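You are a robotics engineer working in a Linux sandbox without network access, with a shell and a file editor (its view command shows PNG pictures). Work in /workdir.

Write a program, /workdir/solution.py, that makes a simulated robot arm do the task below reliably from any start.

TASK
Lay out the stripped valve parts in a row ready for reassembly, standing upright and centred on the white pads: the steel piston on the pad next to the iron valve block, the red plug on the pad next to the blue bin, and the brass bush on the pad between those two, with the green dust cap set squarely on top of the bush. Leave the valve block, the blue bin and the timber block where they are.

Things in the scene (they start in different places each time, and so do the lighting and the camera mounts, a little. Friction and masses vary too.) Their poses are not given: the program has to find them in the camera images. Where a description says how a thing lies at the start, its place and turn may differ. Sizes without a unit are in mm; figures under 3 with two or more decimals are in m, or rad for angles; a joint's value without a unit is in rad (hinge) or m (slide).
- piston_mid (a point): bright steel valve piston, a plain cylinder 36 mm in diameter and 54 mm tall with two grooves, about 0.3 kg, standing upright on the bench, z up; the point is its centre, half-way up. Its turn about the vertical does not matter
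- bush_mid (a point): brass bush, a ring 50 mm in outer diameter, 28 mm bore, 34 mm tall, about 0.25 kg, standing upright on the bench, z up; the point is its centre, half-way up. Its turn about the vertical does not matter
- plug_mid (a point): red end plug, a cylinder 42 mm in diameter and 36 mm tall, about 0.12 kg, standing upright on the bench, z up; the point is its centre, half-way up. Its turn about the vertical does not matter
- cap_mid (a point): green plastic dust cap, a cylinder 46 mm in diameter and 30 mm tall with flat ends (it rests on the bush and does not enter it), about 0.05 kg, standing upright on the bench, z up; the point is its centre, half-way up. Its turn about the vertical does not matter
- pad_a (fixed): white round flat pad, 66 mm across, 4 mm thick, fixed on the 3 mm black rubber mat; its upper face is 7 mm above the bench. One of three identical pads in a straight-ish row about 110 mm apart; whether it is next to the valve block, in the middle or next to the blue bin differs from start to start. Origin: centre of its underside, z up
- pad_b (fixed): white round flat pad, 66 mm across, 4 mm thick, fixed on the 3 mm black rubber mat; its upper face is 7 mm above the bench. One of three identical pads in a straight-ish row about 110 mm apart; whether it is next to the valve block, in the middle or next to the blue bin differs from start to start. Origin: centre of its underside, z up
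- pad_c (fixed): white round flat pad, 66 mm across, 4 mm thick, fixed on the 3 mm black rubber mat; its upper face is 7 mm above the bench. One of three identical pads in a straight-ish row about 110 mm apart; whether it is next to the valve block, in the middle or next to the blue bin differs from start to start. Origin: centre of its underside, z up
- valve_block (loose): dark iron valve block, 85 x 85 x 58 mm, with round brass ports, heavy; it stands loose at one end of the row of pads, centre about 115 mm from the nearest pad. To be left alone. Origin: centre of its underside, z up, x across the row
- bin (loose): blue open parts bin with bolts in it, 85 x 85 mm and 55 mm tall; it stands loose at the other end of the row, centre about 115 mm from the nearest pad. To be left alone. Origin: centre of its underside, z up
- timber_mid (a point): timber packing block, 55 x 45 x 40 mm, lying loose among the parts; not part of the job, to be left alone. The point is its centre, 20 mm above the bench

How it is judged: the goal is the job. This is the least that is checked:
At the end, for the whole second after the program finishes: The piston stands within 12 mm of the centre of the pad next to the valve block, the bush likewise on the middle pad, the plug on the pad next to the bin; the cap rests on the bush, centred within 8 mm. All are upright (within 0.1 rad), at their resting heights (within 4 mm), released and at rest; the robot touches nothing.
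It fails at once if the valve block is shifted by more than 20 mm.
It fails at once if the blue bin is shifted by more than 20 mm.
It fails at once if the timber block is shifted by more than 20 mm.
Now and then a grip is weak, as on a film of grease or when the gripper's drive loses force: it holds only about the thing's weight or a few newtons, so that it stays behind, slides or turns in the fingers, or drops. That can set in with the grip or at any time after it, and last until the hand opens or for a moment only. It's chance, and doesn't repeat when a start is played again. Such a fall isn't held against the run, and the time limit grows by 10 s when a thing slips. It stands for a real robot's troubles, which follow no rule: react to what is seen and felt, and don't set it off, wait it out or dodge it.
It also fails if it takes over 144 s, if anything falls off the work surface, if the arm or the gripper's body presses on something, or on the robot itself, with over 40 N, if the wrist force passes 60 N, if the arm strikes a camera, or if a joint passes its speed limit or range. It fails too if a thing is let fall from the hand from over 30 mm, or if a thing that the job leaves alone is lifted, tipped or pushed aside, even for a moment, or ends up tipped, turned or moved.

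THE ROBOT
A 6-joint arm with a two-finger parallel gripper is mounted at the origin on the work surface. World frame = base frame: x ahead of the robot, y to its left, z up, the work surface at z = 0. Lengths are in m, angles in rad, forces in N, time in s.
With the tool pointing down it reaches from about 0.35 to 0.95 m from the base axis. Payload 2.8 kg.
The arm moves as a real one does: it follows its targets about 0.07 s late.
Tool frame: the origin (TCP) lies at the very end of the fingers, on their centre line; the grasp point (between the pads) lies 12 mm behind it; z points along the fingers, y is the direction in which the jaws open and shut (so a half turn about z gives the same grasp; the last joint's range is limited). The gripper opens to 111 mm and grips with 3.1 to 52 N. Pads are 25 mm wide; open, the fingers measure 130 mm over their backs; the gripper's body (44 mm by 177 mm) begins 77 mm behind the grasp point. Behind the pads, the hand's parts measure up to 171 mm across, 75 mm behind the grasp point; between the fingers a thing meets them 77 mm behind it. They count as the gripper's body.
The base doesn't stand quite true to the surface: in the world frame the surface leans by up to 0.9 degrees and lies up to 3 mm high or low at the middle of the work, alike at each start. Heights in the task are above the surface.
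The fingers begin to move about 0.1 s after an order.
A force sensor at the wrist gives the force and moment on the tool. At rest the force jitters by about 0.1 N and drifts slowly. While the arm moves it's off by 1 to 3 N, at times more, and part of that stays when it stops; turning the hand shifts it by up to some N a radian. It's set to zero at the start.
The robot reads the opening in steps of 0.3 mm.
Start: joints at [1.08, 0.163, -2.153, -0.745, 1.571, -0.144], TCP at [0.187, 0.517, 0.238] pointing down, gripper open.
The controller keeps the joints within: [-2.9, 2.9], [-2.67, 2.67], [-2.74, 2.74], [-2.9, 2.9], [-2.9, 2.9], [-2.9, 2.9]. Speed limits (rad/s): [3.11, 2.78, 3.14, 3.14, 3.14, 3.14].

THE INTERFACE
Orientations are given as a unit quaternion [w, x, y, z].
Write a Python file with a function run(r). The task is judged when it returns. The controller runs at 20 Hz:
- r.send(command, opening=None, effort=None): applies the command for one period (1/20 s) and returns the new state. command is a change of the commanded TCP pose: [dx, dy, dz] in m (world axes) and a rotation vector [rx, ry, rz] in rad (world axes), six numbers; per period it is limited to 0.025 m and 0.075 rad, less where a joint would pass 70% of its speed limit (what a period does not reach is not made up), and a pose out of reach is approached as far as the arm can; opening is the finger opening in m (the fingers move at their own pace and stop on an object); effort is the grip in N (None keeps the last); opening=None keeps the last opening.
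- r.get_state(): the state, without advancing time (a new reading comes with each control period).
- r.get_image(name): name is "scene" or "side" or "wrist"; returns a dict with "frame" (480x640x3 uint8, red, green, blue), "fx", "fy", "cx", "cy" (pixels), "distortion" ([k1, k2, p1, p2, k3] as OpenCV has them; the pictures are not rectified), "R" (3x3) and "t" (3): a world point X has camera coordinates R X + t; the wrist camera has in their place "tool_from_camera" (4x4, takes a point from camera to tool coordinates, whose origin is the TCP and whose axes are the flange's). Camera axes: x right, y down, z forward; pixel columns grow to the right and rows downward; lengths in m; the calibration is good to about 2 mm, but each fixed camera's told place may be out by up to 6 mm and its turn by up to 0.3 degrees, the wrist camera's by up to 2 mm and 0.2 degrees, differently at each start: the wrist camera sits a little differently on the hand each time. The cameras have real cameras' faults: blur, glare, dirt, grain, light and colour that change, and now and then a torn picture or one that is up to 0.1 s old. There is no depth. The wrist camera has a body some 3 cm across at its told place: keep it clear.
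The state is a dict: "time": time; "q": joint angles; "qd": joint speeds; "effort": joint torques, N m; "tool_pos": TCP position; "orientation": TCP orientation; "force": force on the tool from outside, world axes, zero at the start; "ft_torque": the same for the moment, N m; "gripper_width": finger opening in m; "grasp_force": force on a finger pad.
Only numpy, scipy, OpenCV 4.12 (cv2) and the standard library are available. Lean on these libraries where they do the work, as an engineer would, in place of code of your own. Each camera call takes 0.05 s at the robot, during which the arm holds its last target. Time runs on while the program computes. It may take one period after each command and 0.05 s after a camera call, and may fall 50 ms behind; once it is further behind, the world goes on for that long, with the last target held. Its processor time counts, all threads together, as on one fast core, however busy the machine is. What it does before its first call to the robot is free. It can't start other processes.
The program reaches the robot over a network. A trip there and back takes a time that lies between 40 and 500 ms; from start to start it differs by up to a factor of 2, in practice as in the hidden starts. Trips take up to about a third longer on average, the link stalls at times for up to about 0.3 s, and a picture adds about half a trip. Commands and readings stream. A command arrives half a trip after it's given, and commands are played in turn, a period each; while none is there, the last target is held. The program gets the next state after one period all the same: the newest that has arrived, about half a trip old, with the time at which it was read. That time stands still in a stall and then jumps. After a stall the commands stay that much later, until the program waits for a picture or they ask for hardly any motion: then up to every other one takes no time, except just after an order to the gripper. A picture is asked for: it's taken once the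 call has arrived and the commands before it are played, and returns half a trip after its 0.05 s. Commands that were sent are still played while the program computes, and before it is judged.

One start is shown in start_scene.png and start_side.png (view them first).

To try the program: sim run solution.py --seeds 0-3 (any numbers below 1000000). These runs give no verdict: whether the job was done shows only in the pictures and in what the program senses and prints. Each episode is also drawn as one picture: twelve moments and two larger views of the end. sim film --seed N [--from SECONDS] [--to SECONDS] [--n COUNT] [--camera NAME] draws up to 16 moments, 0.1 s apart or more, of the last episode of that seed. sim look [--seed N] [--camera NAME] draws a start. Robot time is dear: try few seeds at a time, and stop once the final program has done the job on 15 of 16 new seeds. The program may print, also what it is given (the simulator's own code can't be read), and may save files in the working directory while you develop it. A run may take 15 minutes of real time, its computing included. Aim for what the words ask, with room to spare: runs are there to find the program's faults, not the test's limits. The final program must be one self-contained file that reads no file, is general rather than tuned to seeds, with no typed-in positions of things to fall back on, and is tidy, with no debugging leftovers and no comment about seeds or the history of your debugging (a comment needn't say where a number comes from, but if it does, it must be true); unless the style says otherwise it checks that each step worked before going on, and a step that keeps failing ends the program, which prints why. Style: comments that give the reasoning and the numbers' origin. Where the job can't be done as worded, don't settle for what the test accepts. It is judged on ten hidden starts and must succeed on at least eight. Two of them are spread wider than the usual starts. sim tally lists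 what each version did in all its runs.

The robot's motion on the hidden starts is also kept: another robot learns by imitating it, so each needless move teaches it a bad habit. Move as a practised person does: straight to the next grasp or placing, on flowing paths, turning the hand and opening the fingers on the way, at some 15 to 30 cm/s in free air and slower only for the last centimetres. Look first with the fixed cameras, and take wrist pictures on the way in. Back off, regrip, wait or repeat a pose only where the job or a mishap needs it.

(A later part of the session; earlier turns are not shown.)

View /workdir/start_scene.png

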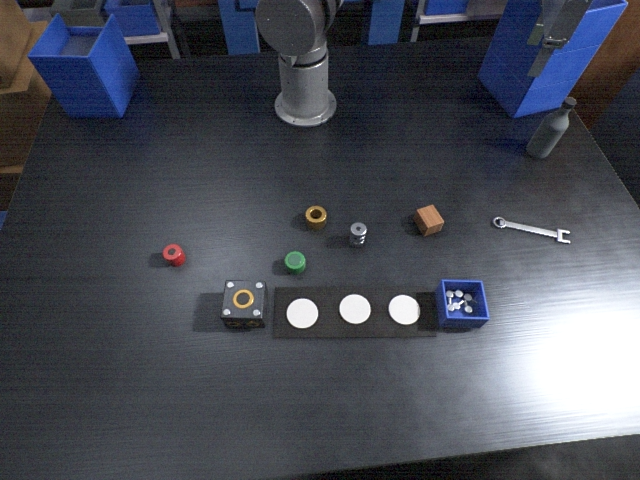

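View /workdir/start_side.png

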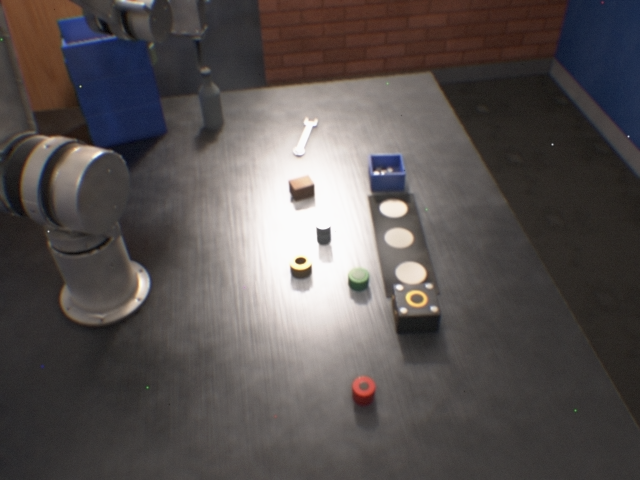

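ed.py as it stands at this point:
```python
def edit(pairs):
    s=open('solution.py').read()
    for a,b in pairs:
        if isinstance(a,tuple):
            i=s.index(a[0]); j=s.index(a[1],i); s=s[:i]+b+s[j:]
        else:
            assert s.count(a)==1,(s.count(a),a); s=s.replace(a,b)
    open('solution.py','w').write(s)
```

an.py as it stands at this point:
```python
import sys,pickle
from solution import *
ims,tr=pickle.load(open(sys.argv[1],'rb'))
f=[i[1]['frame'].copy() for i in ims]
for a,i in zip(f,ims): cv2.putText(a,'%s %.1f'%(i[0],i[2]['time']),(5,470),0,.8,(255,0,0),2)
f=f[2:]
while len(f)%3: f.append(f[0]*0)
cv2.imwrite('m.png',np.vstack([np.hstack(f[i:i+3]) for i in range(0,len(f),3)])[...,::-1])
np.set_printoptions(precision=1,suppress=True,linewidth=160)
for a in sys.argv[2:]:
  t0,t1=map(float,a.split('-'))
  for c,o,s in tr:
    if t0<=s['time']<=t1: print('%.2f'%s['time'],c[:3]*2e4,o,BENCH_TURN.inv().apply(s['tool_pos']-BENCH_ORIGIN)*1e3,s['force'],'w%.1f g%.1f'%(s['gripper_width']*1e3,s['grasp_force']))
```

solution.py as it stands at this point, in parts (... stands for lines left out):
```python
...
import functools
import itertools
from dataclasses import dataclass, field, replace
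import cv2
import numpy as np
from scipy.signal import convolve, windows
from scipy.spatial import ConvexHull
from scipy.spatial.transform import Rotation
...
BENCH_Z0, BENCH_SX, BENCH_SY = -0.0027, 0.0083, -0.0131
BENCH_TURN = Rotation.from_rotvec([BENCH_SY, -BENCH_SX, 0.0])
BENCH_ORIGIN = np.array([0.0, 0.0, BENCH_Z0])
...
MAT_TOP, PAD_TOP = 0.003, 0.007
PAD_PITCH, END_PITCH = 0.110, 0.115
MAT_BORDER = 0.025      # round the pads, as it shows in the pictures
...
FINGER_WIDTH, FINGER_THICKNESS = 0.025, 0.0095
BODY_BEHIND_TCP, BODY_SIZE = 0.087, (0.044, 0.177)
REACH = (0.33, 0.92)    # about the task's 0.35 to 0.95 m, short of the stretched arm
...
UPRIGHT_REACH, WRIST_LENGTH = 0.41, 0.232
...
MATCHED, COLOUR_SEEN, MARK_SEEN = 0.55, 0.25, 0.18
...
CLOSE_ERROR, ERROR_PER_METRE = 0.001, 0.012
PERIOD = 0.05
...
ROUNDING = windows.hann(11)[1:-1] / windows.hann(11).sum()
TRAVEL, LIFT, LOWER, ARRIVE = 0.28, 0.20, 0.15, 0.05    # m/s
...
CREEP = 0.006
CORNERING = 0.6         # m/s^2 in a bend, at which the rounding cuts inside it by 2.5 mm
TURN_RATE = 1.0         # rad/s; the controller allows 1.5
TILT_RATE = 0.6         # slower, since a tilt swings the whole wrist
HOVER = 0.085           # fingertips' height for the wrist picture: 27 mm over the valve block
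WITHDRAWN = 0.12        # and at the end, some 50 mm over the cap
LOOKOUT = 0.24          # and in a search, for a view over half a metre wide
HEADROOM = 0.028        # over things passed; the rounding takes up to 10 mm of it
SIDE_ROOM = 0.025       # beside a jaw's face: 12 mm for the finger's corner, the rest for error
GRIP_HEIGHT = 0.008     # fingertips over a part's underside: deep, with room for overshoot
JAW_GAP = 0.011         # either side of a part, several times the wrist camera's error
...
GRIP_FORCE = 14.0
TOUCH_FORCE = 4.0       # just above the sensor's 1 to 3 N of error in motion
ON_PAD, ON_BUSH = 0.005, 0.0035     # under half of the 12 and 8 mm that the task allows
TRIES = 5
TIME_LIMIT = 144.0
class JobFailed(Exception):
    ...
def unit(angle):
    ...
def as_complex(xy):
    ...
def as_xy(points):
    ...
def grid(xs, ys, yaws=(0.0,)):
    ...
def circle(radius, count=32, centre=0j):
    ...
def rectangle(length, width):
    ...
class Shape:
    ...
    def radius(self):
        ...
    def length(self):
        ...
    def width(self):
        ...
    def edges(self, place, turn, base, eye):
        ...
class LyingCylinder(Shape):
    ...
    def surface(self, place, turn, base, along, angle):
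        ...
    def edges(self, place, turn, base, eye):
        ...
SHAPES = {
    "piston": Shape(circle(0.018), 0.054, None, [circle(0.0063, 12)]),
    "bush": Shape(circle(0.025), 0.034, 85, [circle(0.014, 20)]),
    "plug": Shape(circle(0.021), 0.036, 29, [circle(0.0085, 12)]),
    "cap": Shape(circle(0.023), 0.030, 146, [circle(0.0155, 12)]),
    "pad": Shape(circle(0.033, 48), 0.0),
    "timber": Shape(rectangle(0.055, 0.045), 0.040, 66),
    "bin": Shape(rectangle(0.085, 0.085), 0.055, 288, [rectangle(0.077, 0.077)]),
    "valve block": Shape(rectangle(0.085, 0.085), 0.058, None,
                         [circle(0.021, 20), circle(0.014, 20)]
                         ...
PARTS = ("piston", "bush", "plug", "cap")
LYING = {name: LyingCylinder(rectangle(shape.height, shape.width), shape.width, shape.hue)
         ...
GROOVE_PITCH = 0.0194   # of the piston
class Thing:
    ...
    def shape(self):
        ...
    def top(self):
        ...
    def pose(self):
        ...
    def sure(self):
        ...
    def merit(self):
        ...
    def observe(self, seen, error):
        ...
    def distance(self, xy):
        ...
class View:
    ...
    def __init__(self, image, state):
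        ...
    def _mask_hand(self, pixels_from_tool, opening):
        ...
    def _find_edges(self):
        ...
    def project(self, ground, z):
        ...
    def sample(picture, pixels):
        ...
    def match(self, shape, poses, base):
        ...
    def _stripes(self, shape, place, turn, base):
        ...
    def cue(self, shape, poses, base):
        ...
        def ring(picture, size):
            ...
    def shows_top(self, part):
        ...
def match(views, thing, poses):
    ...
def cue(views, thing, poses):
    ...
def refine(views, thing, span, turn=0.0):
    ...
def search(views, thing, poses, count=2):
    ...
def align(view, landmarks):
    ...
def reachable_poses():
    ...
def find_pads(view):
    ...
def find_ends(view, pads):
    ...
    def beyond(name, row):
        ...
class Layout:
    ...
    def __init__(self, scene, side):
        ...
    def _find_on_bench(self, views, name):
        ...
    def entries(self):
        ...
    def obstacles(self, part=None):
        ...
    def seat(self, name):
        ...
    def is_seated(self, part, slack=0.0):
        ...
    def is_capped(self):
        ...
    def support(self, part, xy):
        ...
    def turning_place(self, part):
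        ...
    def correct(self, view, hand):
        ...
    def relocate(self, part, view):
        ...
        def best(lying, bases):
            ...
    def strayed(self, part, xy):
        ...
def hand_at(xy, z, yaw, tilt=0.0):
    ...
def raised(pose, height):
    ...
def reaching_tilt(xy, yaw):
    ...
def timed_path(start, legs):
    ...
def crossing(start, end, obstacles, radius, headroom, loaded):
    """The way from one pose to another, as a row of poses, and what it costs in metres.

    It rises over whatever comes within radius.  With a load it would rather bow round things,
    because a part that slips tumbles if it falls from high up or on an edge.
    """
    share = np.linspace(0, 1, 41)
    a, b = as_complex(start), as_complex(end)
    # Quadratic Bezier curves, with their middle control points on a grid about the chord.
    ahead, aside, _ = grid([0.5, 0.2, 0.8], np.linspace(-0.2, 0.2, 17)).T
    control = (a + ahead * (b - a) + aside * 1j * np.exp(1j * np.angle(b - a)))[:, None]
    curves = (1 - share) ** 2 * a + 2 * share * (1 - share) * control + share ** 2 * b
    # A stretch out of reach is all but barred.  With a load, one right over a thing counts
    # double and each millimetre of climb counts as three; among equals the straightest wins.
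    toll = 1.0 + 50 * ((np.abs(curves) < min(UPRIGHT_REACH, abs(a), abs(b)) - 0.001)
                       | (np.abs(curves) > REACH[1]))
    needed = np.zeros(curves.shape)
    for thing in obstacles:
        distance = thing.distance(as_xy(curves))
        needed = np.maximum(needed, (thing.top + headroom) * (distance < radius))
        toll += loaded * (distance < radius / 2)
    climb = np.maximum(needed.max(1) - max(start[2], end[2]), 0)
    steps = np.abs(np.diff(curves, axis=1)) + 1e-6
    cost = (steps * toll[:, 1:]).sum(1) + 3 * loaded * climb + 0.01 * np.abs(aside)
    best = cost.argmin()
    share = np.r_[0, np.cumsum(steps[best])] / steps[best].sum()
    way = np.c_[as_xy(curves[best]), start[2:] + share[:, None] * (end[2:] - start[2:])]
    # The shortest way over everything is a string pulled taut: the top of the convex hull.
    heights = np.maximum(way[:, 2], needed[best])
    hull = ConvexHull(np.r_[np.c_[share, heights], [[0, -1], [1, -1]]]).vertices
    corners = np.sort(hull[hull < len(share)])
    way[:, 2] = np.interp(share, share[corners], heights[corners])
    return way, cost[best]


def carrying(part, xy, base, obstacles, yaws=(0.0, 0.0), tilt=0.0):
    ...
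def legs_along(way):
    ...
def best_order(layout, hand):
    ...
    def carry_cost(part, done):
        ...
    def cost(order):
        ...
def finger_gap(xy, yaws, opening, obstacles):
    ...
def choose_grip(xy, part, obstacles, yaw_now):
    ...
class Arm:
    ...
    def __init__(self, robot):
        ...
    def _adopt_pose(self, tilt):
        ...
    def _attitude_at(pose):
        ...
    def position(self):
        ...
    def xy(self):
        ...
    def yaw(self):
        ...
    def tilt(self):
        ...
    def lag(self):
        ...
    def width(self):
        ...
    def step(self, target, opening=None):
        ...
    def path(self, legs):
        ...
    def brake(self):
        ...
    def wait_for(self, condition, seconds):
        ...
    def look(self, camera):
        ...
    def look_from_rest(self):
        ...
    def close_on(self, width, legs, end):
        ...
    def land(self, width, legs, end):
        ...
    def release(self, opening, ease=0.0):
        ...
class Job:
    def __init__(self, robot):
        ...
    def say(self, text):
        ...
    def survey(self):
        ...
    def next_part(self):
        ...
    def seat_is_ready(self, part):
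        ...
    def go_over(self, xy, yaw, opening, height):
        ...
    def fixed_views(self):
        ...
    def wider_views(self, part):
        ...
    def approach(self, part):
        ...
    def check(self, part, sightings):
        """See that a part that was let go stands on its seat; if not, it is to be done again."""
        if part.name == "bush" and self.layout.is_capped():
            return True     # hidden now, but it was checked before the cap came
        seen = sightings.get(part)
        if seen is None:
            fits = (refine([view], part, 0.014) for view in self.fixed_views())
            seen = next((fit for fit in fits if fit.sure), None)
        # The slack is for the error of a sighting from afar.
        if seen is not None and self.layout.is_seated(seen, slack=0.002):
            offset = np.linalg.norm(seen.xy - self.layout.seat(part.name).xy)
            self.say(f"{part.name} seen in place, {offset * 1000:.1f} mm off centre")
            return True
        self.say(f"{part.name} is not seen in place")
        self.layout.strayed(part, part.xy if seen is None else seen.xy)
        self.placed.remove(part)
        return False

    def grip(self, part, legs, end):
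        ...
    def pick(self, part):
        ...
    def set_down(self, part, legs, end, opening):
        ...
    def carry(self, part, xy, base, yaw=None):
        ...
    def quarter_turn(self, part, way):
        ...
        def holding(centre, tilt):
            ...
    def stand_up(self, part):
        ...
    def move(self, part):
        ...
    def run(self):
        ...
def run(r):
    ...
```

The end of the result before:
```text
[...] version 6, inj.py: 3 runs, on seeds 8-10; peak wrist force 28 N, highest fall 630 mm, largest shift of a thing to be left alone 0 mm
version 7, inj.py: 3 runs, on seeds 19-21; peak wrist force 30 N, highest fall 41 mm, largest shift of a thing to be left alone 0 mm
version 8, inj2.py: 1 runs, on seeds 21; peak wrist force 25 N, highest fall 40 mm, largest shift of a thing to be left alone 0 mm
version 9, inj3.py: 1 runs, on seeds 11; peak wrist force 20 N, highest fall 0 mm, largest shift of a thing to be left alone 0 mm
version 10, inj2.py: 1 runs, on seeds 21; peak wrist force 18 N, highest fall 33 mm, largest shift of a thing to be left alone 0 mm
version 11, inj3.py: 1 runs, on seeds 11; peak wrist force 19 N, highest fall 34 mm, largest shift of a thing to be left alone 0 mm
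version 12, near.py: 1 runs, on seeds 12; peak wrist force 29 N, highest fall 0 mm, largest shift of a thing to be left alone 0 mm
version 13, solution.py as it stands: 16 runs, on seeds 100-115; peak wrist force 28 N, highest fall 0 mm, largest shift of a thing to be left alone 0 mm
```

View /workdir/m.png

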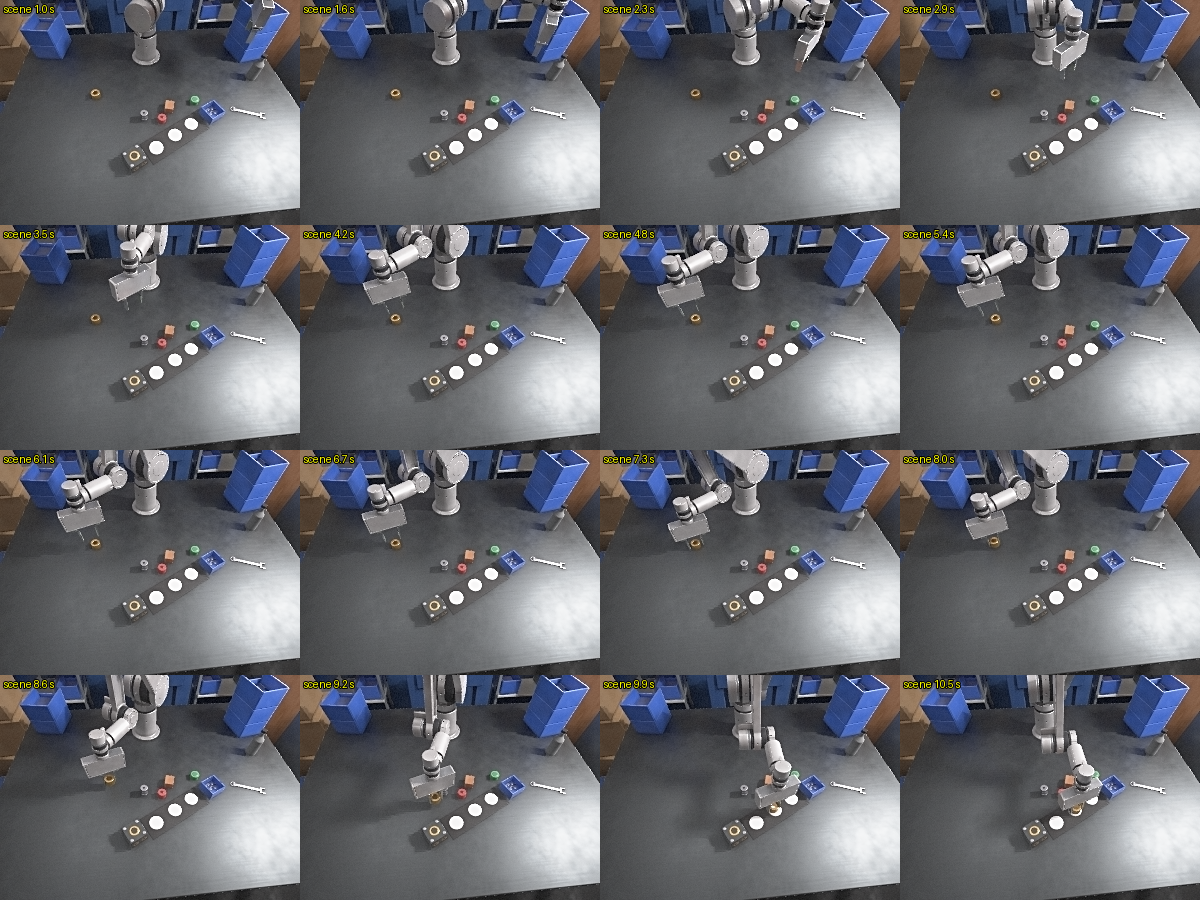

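```bash
cd /workdir; cat > t4.py <<'E'
from solution import *
for xy in [(.31,-.28),(.33,-.26),(.25,-.34),(.42,-.1),(.45,.2)]:
    s=hand_at([.187,.517],.24,1.2); w,_=crossing(s,hand_at(xy,.1,0),[],.06,HEADROOM,False); P=timed_path(s,legs_along(w))
    print(xy,'min r %.3f'%np.abs(as_complex(P)).min(),'len %.2f acc %.1f'%(np.abs(np.diff(as_complex(P))).sum(),np.linalg.norm(np.diff(P[:,:3],2,axis=0),axis=1).max()*400))
E
python3 t4.py; python3 - <<'E'
from ed import edit
edit([(("    # A stretch out of reach is all but barred.","    needed = np.zeros"),'''    # Where a curve passes nearer to the base than the elbow allows, it is pushed outward.
    curves *= np.maximum(1, min(UPRIGHT_REACH, abs(a), abs(b)) / np.abs(curves))
    # A stretch beyond reach is all but barred.  With a load, one right over a thing counts
    # double and each millimetre of climb counts as three; among equals the straightest wins.
    toll = 1.0 + 50 * (np.abs(curves) > REACH[1])
''')])
E
echo; python3 t4.py
```

```text
(0.31, -0.28) min r 0.338 len 0.84 acc 1.1
(0.33, -0.26) min r 0.376 len 0.83 acc 1.1
(0.25, -0.34) min r 0.303 len 0.89 acc 1.1
(0.42, -0.1) min r 0.411 len 0.67 acc 1.1
(0.45, 0.2) min r 0.474 len 0.41 acc 1.1

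(0.31, -0.28) min r 0.409 len 0.87 acc 1.1
(0.33, -0.26) min r 0.409 len 0.84 acc 1.1
(0.25, -0.34) min r 0.409 len 0.96 acc 1.1
(0.42, -0.1) min r 0.409 len 0.67 acc 1.1
(0.45, 0.2) min r 0.474 len 0.41 acc 1.1
```

```bash
cd /workdir; sim run solution.py --seeds 115 | grep -v drawn; sim run solution.py --seeds 200-207 > a.log; sim run solution.py --seeds 208-215 >> a.log; grep -vE "drawn|printed|peaks|seen in place|felt, [-+]0\.[0-4]" a.log; echo; grep "seen in place" a.log | awk '{if($7>m[$3])m[$3]=$7;n++}END{for(k in m)print k,m[k];print n}'; sim tally | tail -2; python3 - <<'E'
import cv2,glob,numpy as np,os
for k,rng in enumerate((range(200,208),range(208,216))):
    o=[]
    for s in rng:
        m=cv2.imread(sorted(glob.glob(f'pics/film_*_{s}.png'),key=os.path.getmtime)[-1])
        a=cv2.resize(m[70:190,60:250],(356,225),interpolation=cv2.INTER_CUBIC); b=cv2.resize(m[520:640,960:1150],(356,225),interpolation=cv2.INTER_CUBIC)
        t=np.hstack([np.vstack([a,b]),m[675:1125,800:1150]]); cv2.putText(t,str(s),(5,20),0,.7,(0,255,255),2); o.append(t)
    o.append(o[0]*0)
    cv2.imwrite(f'e{k}.png',np.vstack([np.hstack(o[i:i+3]) for i in (0,3,6)]))
E
```

View /workdir/e0.png

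View /workdir/e1.png

```text
seed 115: ran (27.42 s, 0.38 s of it while the program computed)
  peaks (forces smoothed over 0.04 s; joint_speed as a share of its limit): {'wrist_N': 12.12, 'joint_speed': 0.26}
  printed:
      8.8 s  bush set down, felt, -0.1 mm from the expected height
     10.6 s  bush seen in place, 1.9 mm off centre
     13.3 s  plug set down, felt, -0.0 mm from the expected height
     15.2 s  plug seen in place, 1.3 mm off centre
     18.7 s  cap set down, felt, -0.0 mm from the expected height
     20.9 s  cap seen in place, 2.5 mm off centre
     24.4 s  piston set down, felt, -0.0 mm from the expected height
     26.1 s  piston seen in place, 2.5 mm off centre
     26.1 s  done
1 run
seed 200: ran (26.71 s, 0.38 s of it while the program computed)
     25.4 s  done
seed 201: ran (28.93 s, 0.44 s of it while the program computed)
     27.6 s  done
seed 202: ran (26.96 s, 0.42 s of it while the program computed)
     18.4 s  plug set down, felt, +3.0 mm from the expected height
     25.6 s  done
seed 203: ran (28.09 s, 0.42 s of it while the program computed)
     26.8 s  done
seed 204: ran (27.18 s, 0.4 s of it while the program computed)
     12.0 s  piston set down, felt, +2.5 mm from the expected height
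     25.8 s  done
seed 205: ran (29.3 s, 0.43 s of it while the program computed)
     27.9 s  done
seed 206: ran (28.33 s, 0.38 s of it while the program computed)
      6.7 s  plug set down, unfelt, -2.9 mm from the expected height
     27.0 s  done
seed 207: ran (25.86 s, 0.38 s of it while the program computed)
     24.5 s  done
8 run
seed 208: ran (31.74 s, 0.38 s of it while the program computed)
     18.6 s  bush set down, felt, +1.0 mm from the expected height
     23.6 s  cap slipped out of the fingers
     30.4 s  done
seed 209: ran (26.87 s, 0.37 s of it while the program computed)
     12.6 s  bush set down, felt, +18.2 mm from the expected height
     25.5 s  done
seed 210: ran (29.84 s, 0.74 s of it while the program computed)
      7.8 s  piston set down, felt, +10.9 mm from the expected height
     28.5 s  done
seed 211: ran (28.21 s, 0.37 s of it while the program computed)
     26.9 s  done
seed 212: ran (27.27 s, 0.38 s of it while the program computed)
     24.5 s  cap set down, felt, +6.0 mm from the expected height
     25.9 s  done
seed 213: ran (28.07 s, 0.37 s of it while the program computed)
     26.7 s  done
seed 214: ran (113.06 s, 9.65 s of it while the program computed)
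     20.2 s  bush is on its side
     29.9 s  bush set down, felt, +16.7 mm from the expected height
     37.7 s  bush is on its side
     45.9 s  bush set down, felt, -0.9 mm from the expected height
     66.5 s  bush is on its side
     74.6 s  bush set down, felt, +18.6 mm from the expected height
     84.1 s  bush is on its side
     85.2 s  bush set down, felt, -0.6 mm from the expected height
     91.6 s  bush set down, felt, +1.5 mm from the expected height
    Stopped: the wrist camera can't get a fix on the bush.
seed 215: ran (29.12 s, 0.37 s of it while the program computed)
     27.8 s  done
8 run

cap 4.6
piston 6.1
bush 6.9
plug 4.7
62
version 13, solution.py: 16 runs, on seeds 100-115; peak wrist force 28 N, highest fall 0 mm, largest shift of a thing to be left alone 0 mm
version 14, solution.py as it stands: 17 runs, on seeds 115,200-215; peak wrist force 35 N, highest fall 0 mm, largest shift of a thing to be left alone 0 mm
```

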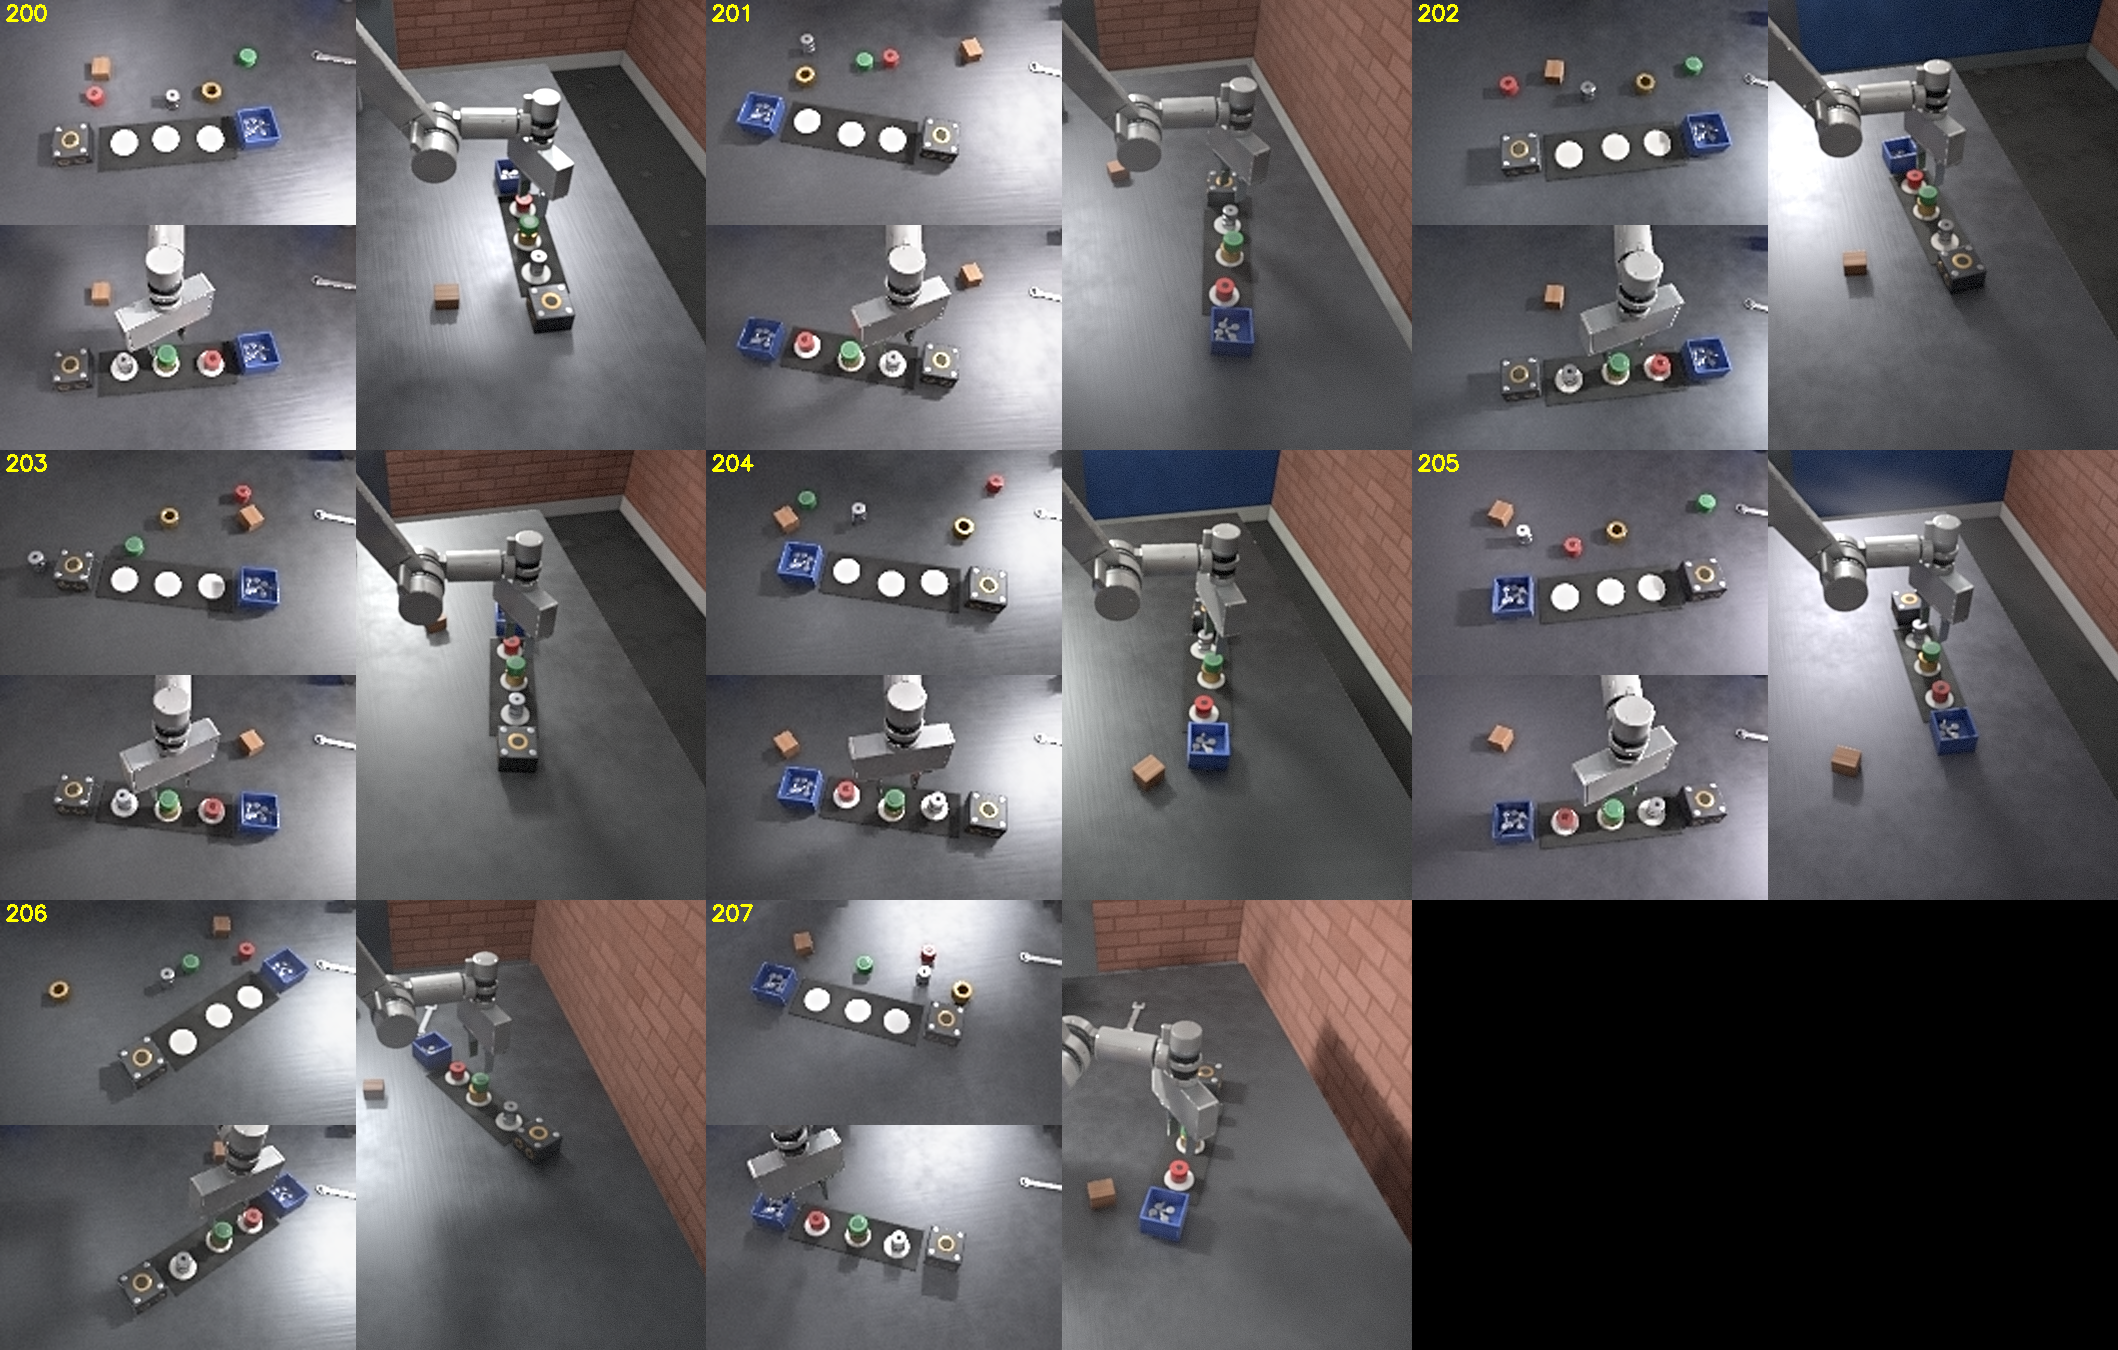

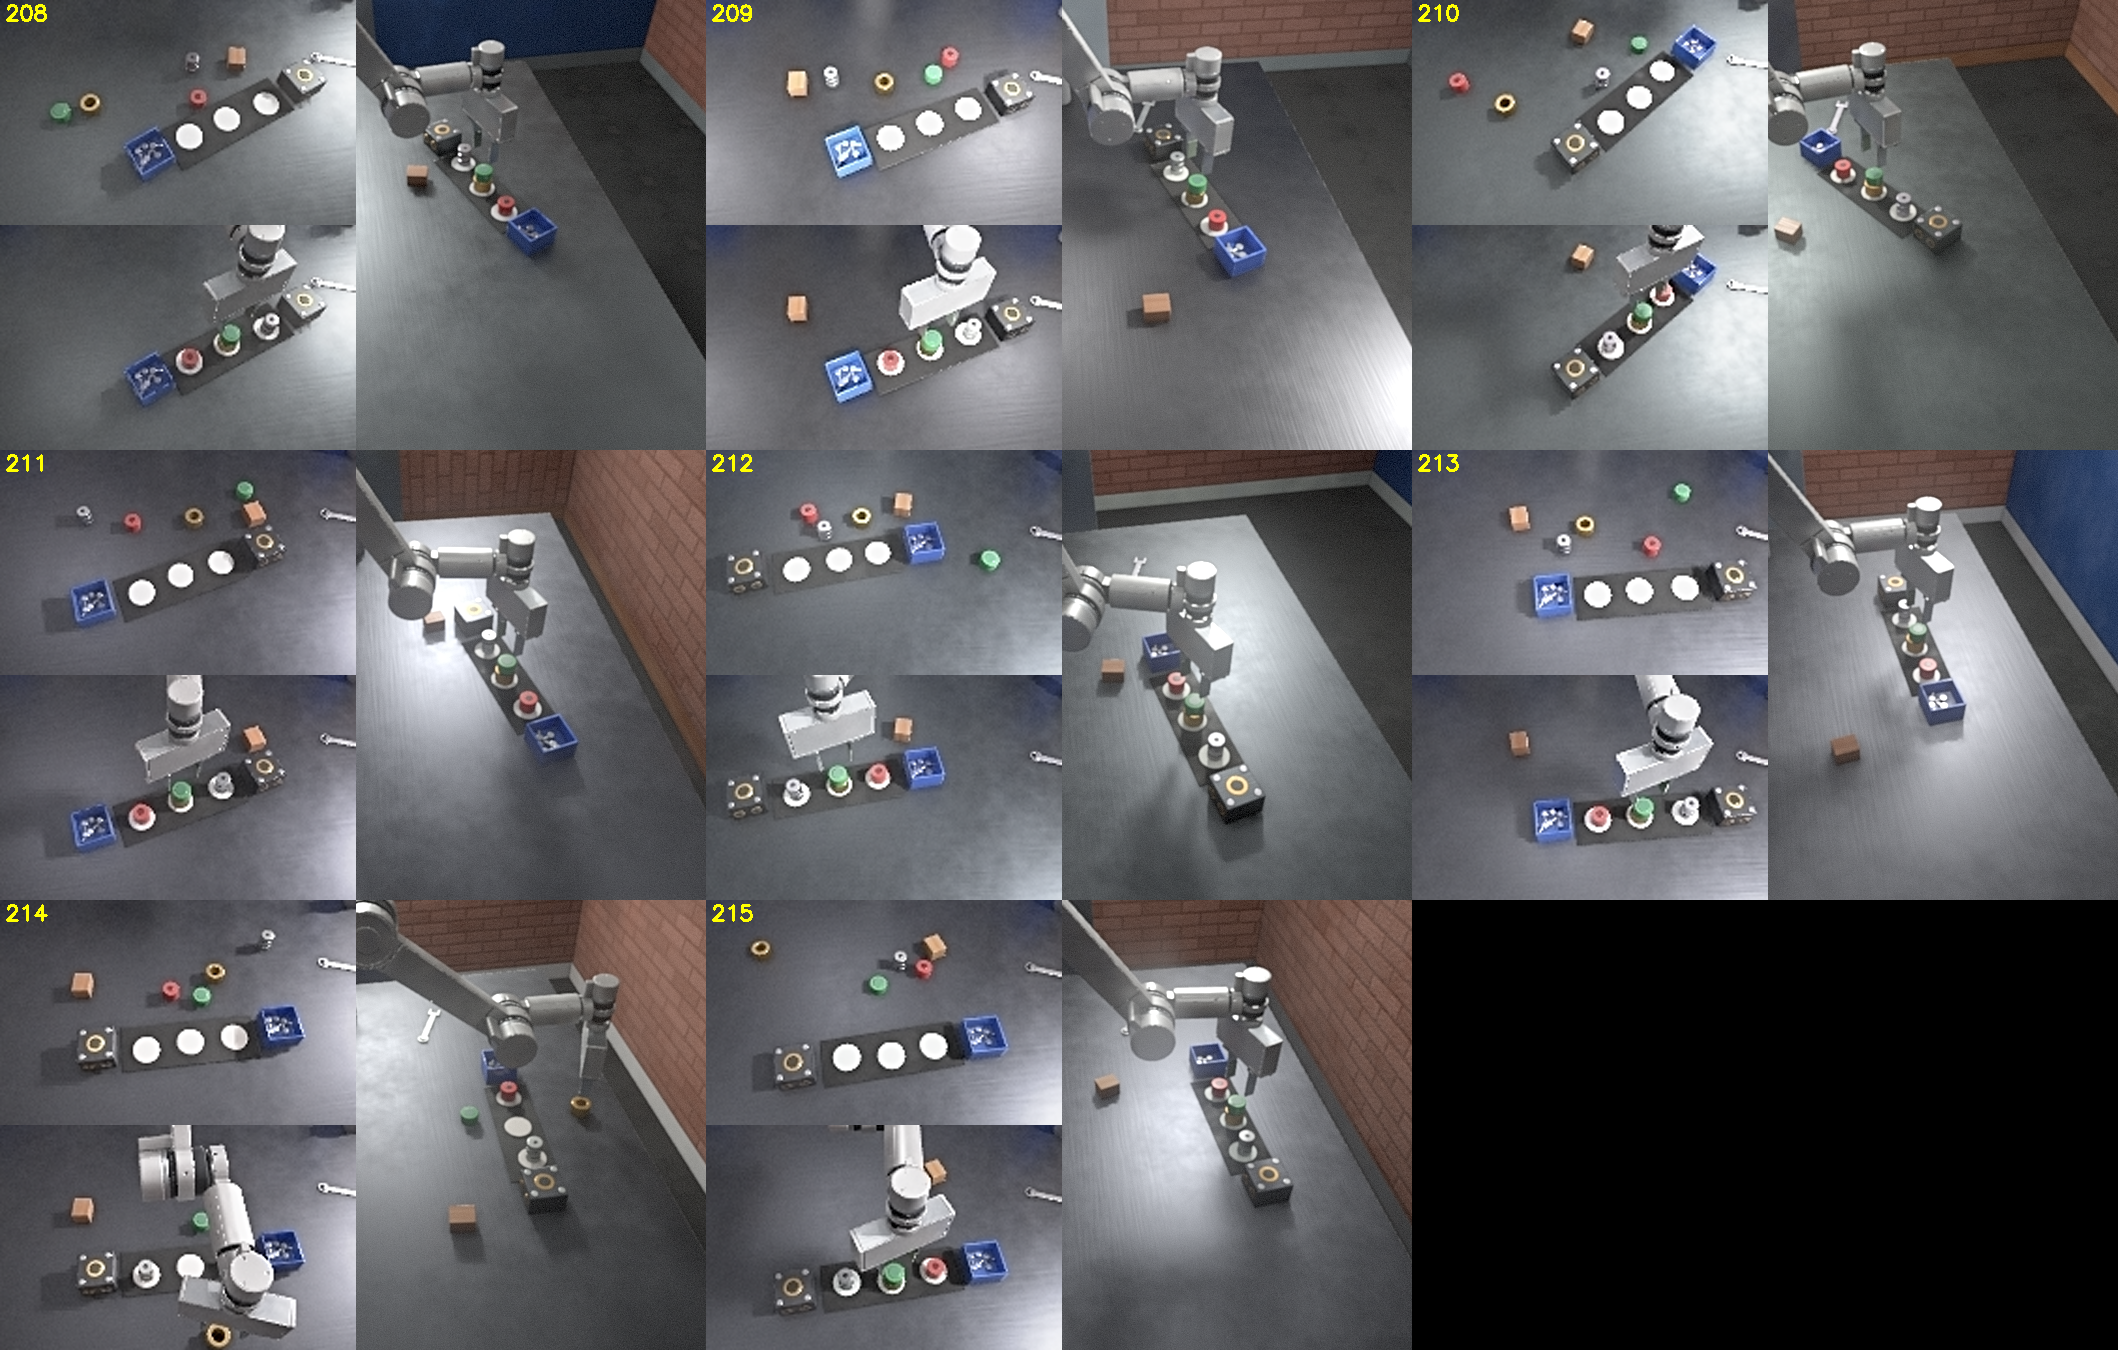

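```bash
cd /workdir; (cat dev.py; cat <<'E'
def su(self,part): raise JobFailed('test stop')
Job.stand_up=su
E
) > short.py; sim run short.py --seeds 214; f=$(ls -t data/r_* | head -1); python3 an.py $f; python3 - $f <<'E'
import sys,pickle
from solution import *
ims,tr=pickle.load(open(sys.argv[1],'rb')); L=Layout(View(*ims[0][1:3]),View(*ims[1][1:3]))
for n,im,s,_ in ims[2:]:
    v=View(im,s)
    for q in PARTS:
        r=refine([v],L.things[q],0.02)
        if r.score>.4: print(n,'%.1f'%s['time'],q,np.round((r.xy-L.things[q].xy)*1e3,1),'%.2f %.2f'%(r.score,r.cue),v.tint,v.sample(v.lab,v.project((as_complex(r.xy)+circle(.375*r.shape.width,6)[0])[None],.8*r.top))[0].round().tolist() if q=='bush' else '')
E
```

View /workdir/m.png

```text
seed 214: ran (25.17 s, 1.49 s of it while the program computed)
  peaks (forces smoothed over 0.04 s; joint_speed as a share of its limit): {'wrist_N': 13.17, 'joint_speed': 0.31}
  printed:
    data/r_97805438.pkl
      7.2 s  piston set down, felt, -0.0 mm from the expected height
      9.3 s  piston seen in place, 2.5 mm off centre
     12.9 s  plug set down, felt, -0.1 mm from the expected height
     22.3 s  plug seen in place, 4.1 mm off centre
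    Stopped: test stop.
seed 214 drawn, picture: /workdir/pics/film_83_214.png
1 run
wrist 2.8 piston [-1.5  5.2] 1.04 0.37 [129.72017  125.947586] 
wrist 2.8 bush [0.  5.2] 0.99 0.67 [129.72017  125.947586] [[190.0, 133.0, 167.0], [212.0, 126.0, 169.0], [234.0, 122.0, 148.0], [202.0, 130.0, 169.0], [174.0, 139.0, 168.0], [160.0, 141.0, 163.0]]
wrist 9.3 bush [-2.8  4. ] 1.06 0.61 [129.70346 127.00022] [[233.0, 119.0, 156.0], [232.0, 119.0, 157.0], [202.0, 130.0, 161.0], [220.0, 123.0, 164.0], [227.0, 120.0, 165.0], [227.0, 120.0, 163.0]]
wrist 9.3 plug [-2.8  6.5] 1.13 0.77 [129.70346 127.00022] 
wrist 9.3 cap [-3.5  5.5] 1.02 0.80 [129.70346 127.00022] 
wrist 15.1 bush [-1.7  4.3] 1.18 0.18 [129.8693  126.16849] [[235.0, 124.0, 139.0], [235.0, 123.0, 142.0], [235.0, 124.0, 140.0], [235.0, 124.0, 141.0], [235.0, 126.0, 130.0], [236.0, 126.0, 134.0]]
wrist 15.1 cap [-2.   5.5] 1.12 0.81 [129.8693  126.16849] 
wrist 16.2 bush [-0.8  4.3] 1.22 0.19 [129.92633 126.00101] [[235.0, 125.0, 138.0], [235.0, 124.0, 141.0], [235.0, 124.0, 141.0], [235.0, 123.0, 144.0], [227.0, 124.0, 126.0], [236.0, 127.0, 132.0]]
wrist 16.2 cap [-0.8  5.2] 1.11 0.77 [129.92633 126.00101] 
wrist 16.6 bush [-1.2  4. ] 1.22 0.20 [129.9213  126.00285] [[235.0, 125.0, 138.0], [235.0, 123.0, 143.0], [235.0, 123.0, 142.0], [234.0, 122.0, 146.0], [233.0, 124.0, 130.0], [236.0, 126.0, 133.0]]
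wrist 16.6 cap [-0.8  4.9] 1.13 0.81 [129.9213  126.00285] 
scene 16.9 bush [ 2.  -0.5] 1.04 0.87 [127.98975 121.31218] [[151.0, 130.0, 141.0], [203.0, 129.0, 149.0], [170.0, 131.0, 146.0], [131.0, 131.0, 149.0], [180.0, 130.0, 155.0], [176.0, 130.0, 152.0]]
scene 16.9 cap [0.8 0. ] 1.02 0.95 [127.98975 121.31218] 
wrist 17.7 bush [-0.9  4.5] 1.23 0.16 [129.8386 126.0007] [[235.0, 125.0, 137.0], [235.0, 124.0, 140.0], [235.0, 125.0, 138.0], [235.0, 124.0, 141.0], [232.0, 124.0, 128.0], [236.0, 126.0, 132.0]]
wrist 17.7 cap [-0.3  5.2] 1.15 0.76 [129.8386 126.0007] 
wrist 18.1 bush [-1.2  4.3] 1.21 0.17 [129.88583 126.00001] [[235.0, 125.0, 138.0], [235.0, 124.0, 140.0], [235.0, 124.0, 138.0], [235.0, 124.0, 141.0], [235.0, 126.0, 129.0], [236.0, 126.0, 133.0]]
wrist 18.1 cap [-1.2  5.2] 1.13 0.78 [129.88583 126.00001] 
scene 18.5 bush [ 2.  -0.5] 1.03 0.87 [127.99478 121.33435] [[153.0, 130.0, 141.0], [203.0, 129.0, 149.0], [172.0, 131.0, 147.0], [134.0, 131.0, 149.0], [182.0, 130.0, 156.0], [174.0, 130.0, 151.0]]
scene 18.5 cap [0.8 0. ] 1.02 0.95 [127.99478 121.33435] 
wrist 19.2 bush [-1.2  4.3] 1.21 0.17 [129.91504 126.     ] [[235.0, 124.0, 139.0], [235.0, 124.0, 140.0], [235.0, 124.0, 139.0], [235.0, 123.0, 141.0], [234.0, 126.0, 129.0], [236.0, 126.0, 134.0]]
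wrist 19.2 cap [-1.2  5.2] 1.13 0.78 [129.91504 126.     ] 
wrist 21.3 bush [-1.7  2.5] 1.17 0.13 [129.995   126.12204] [[235.0, 125.0, 137.0], [236.0, 126.0, 133.0], [236.0, 125.0, 135.0], [236.0, 125.0, 136.0], [236.0, 126.0, 134.0], [236.0, 125.0, 135.0]]
wrist 21.3 cap [-1.7  3.5] 0.79 0.28 [129.995   126.12204] 
wrist 22.3 bush [-2.  4.] 1.19 0.20 [129.94798 126.17978] [[235.0, 125.0, 137.0], [236.0, 125.0, 136.0], [235.0, 124.0, 139.0], [235.0, 125.0, 138.0], [235.0, 124.0, 141.0], [235.0, 123.0, 142.0]]
wrist 22.3 cap [-2.   4.8] 1.10 0.40 [129.94798 126.17978]
```

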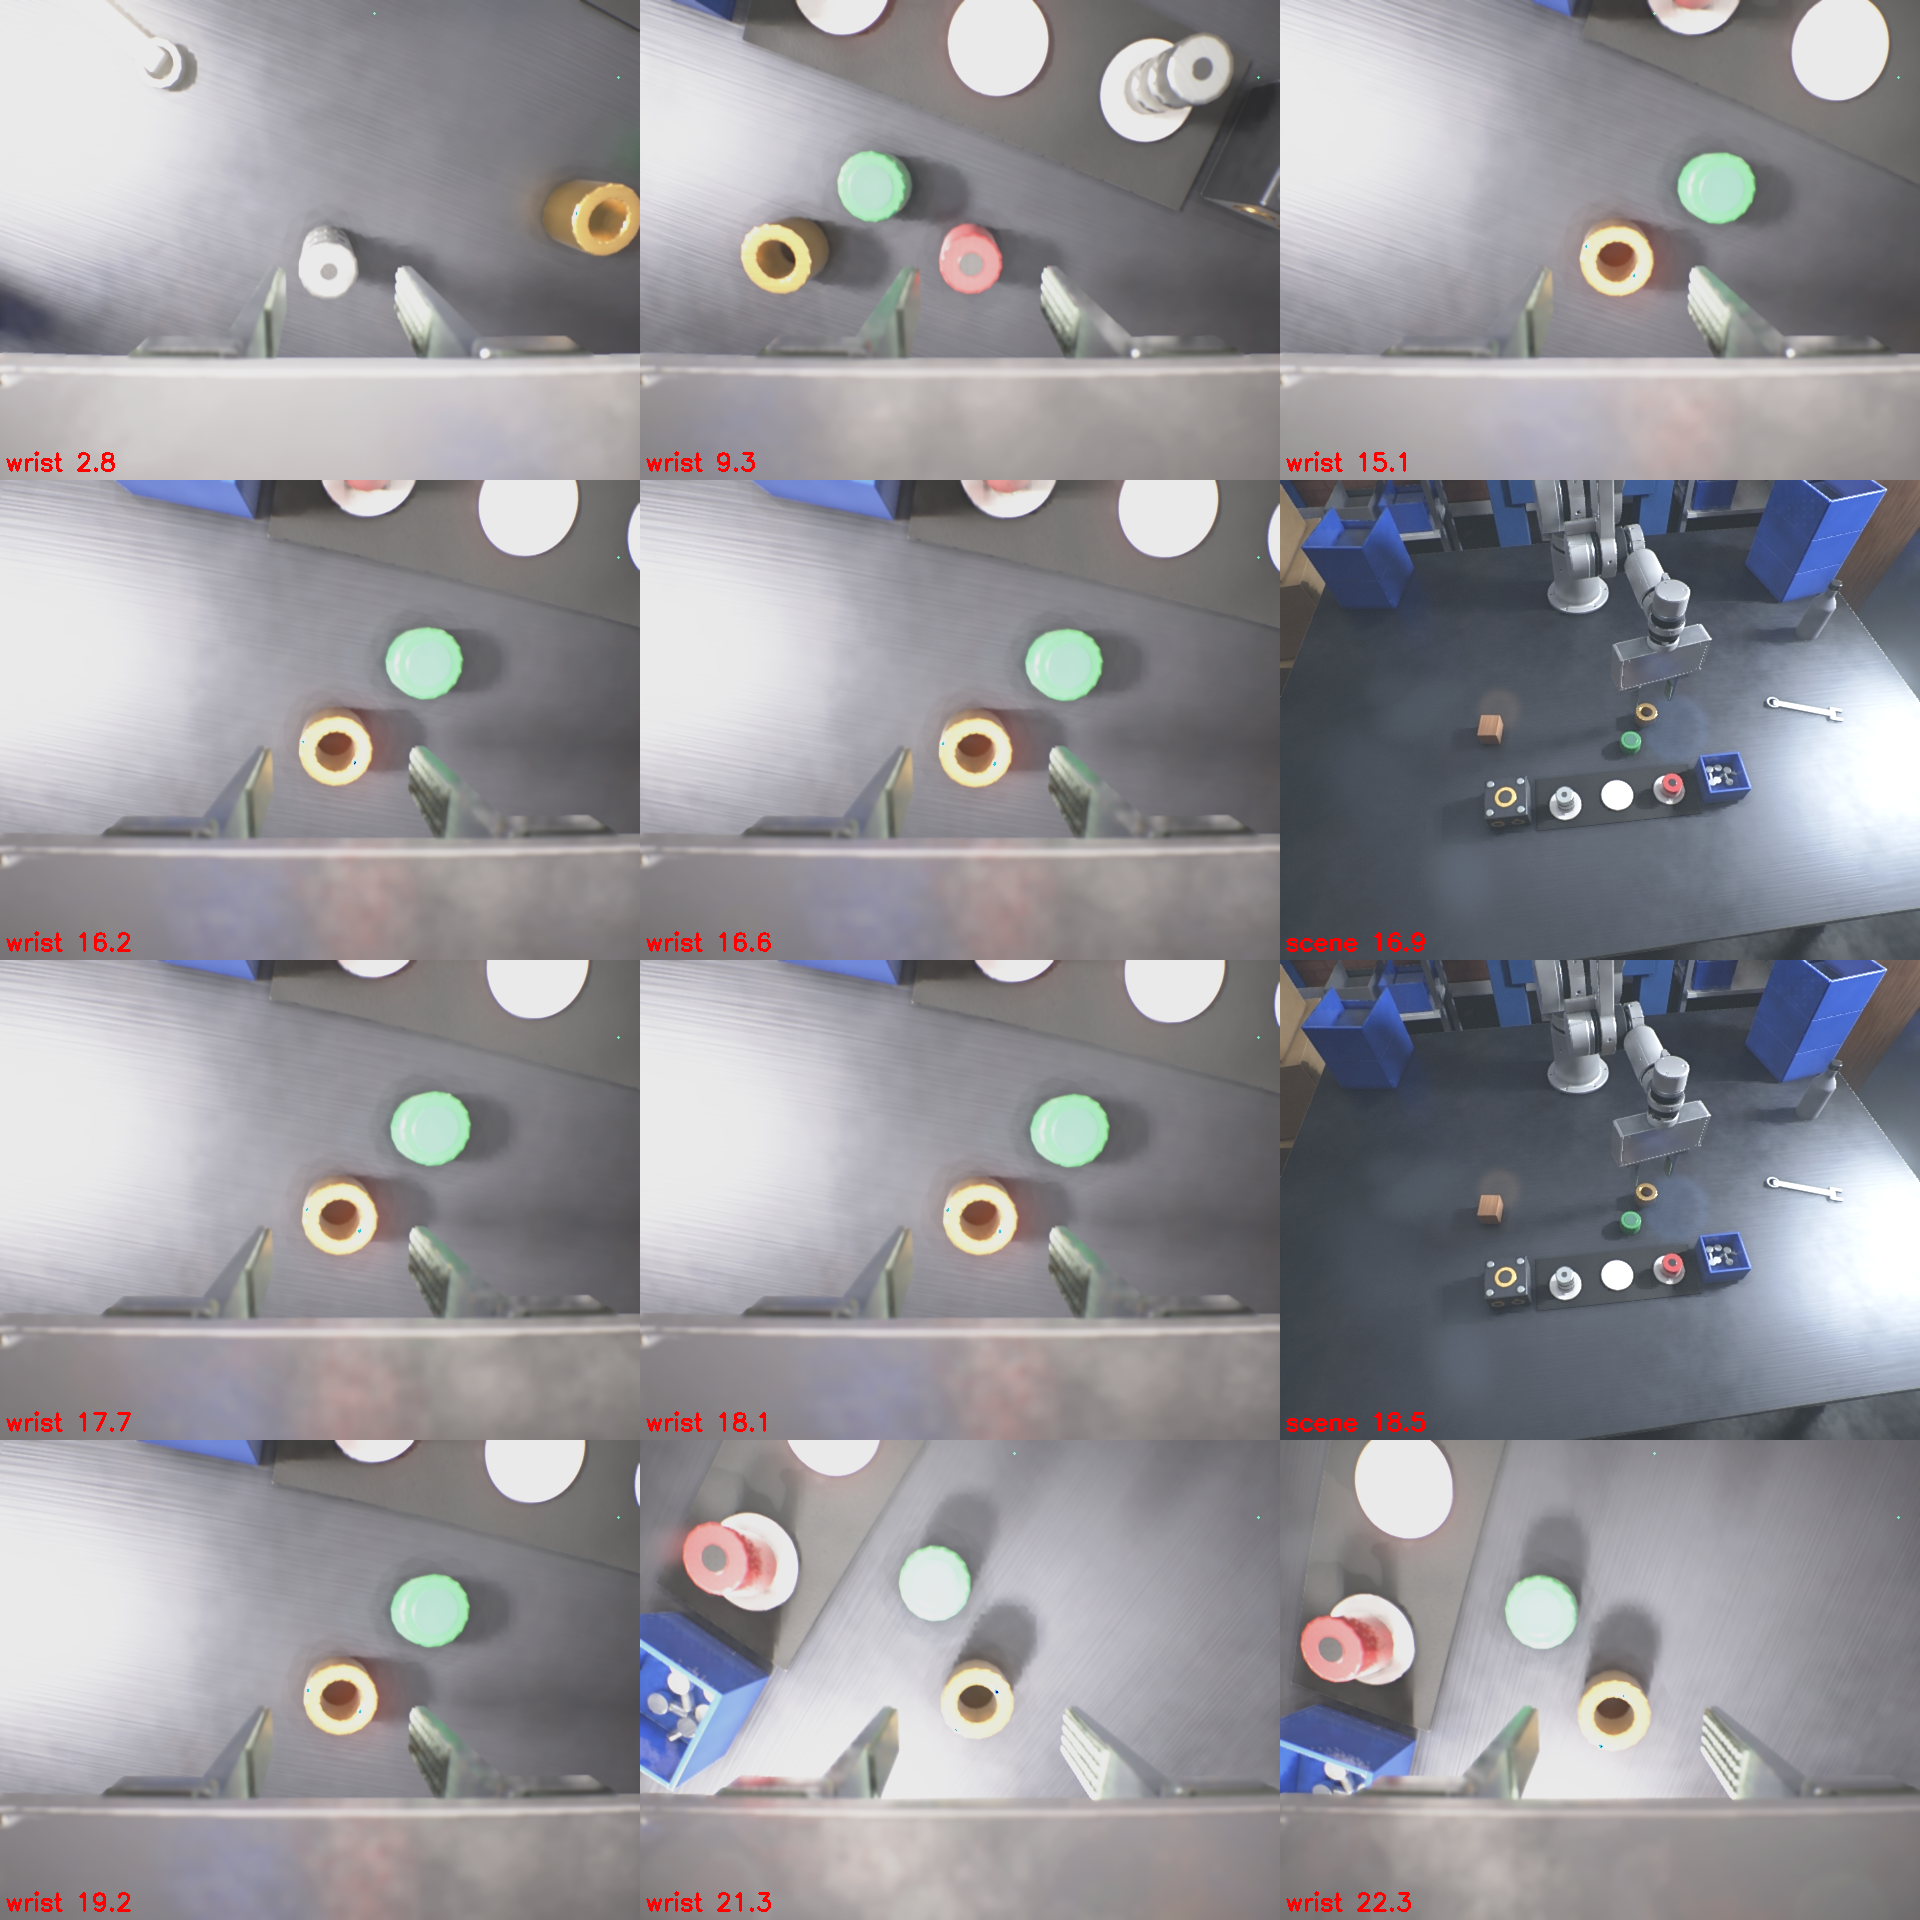

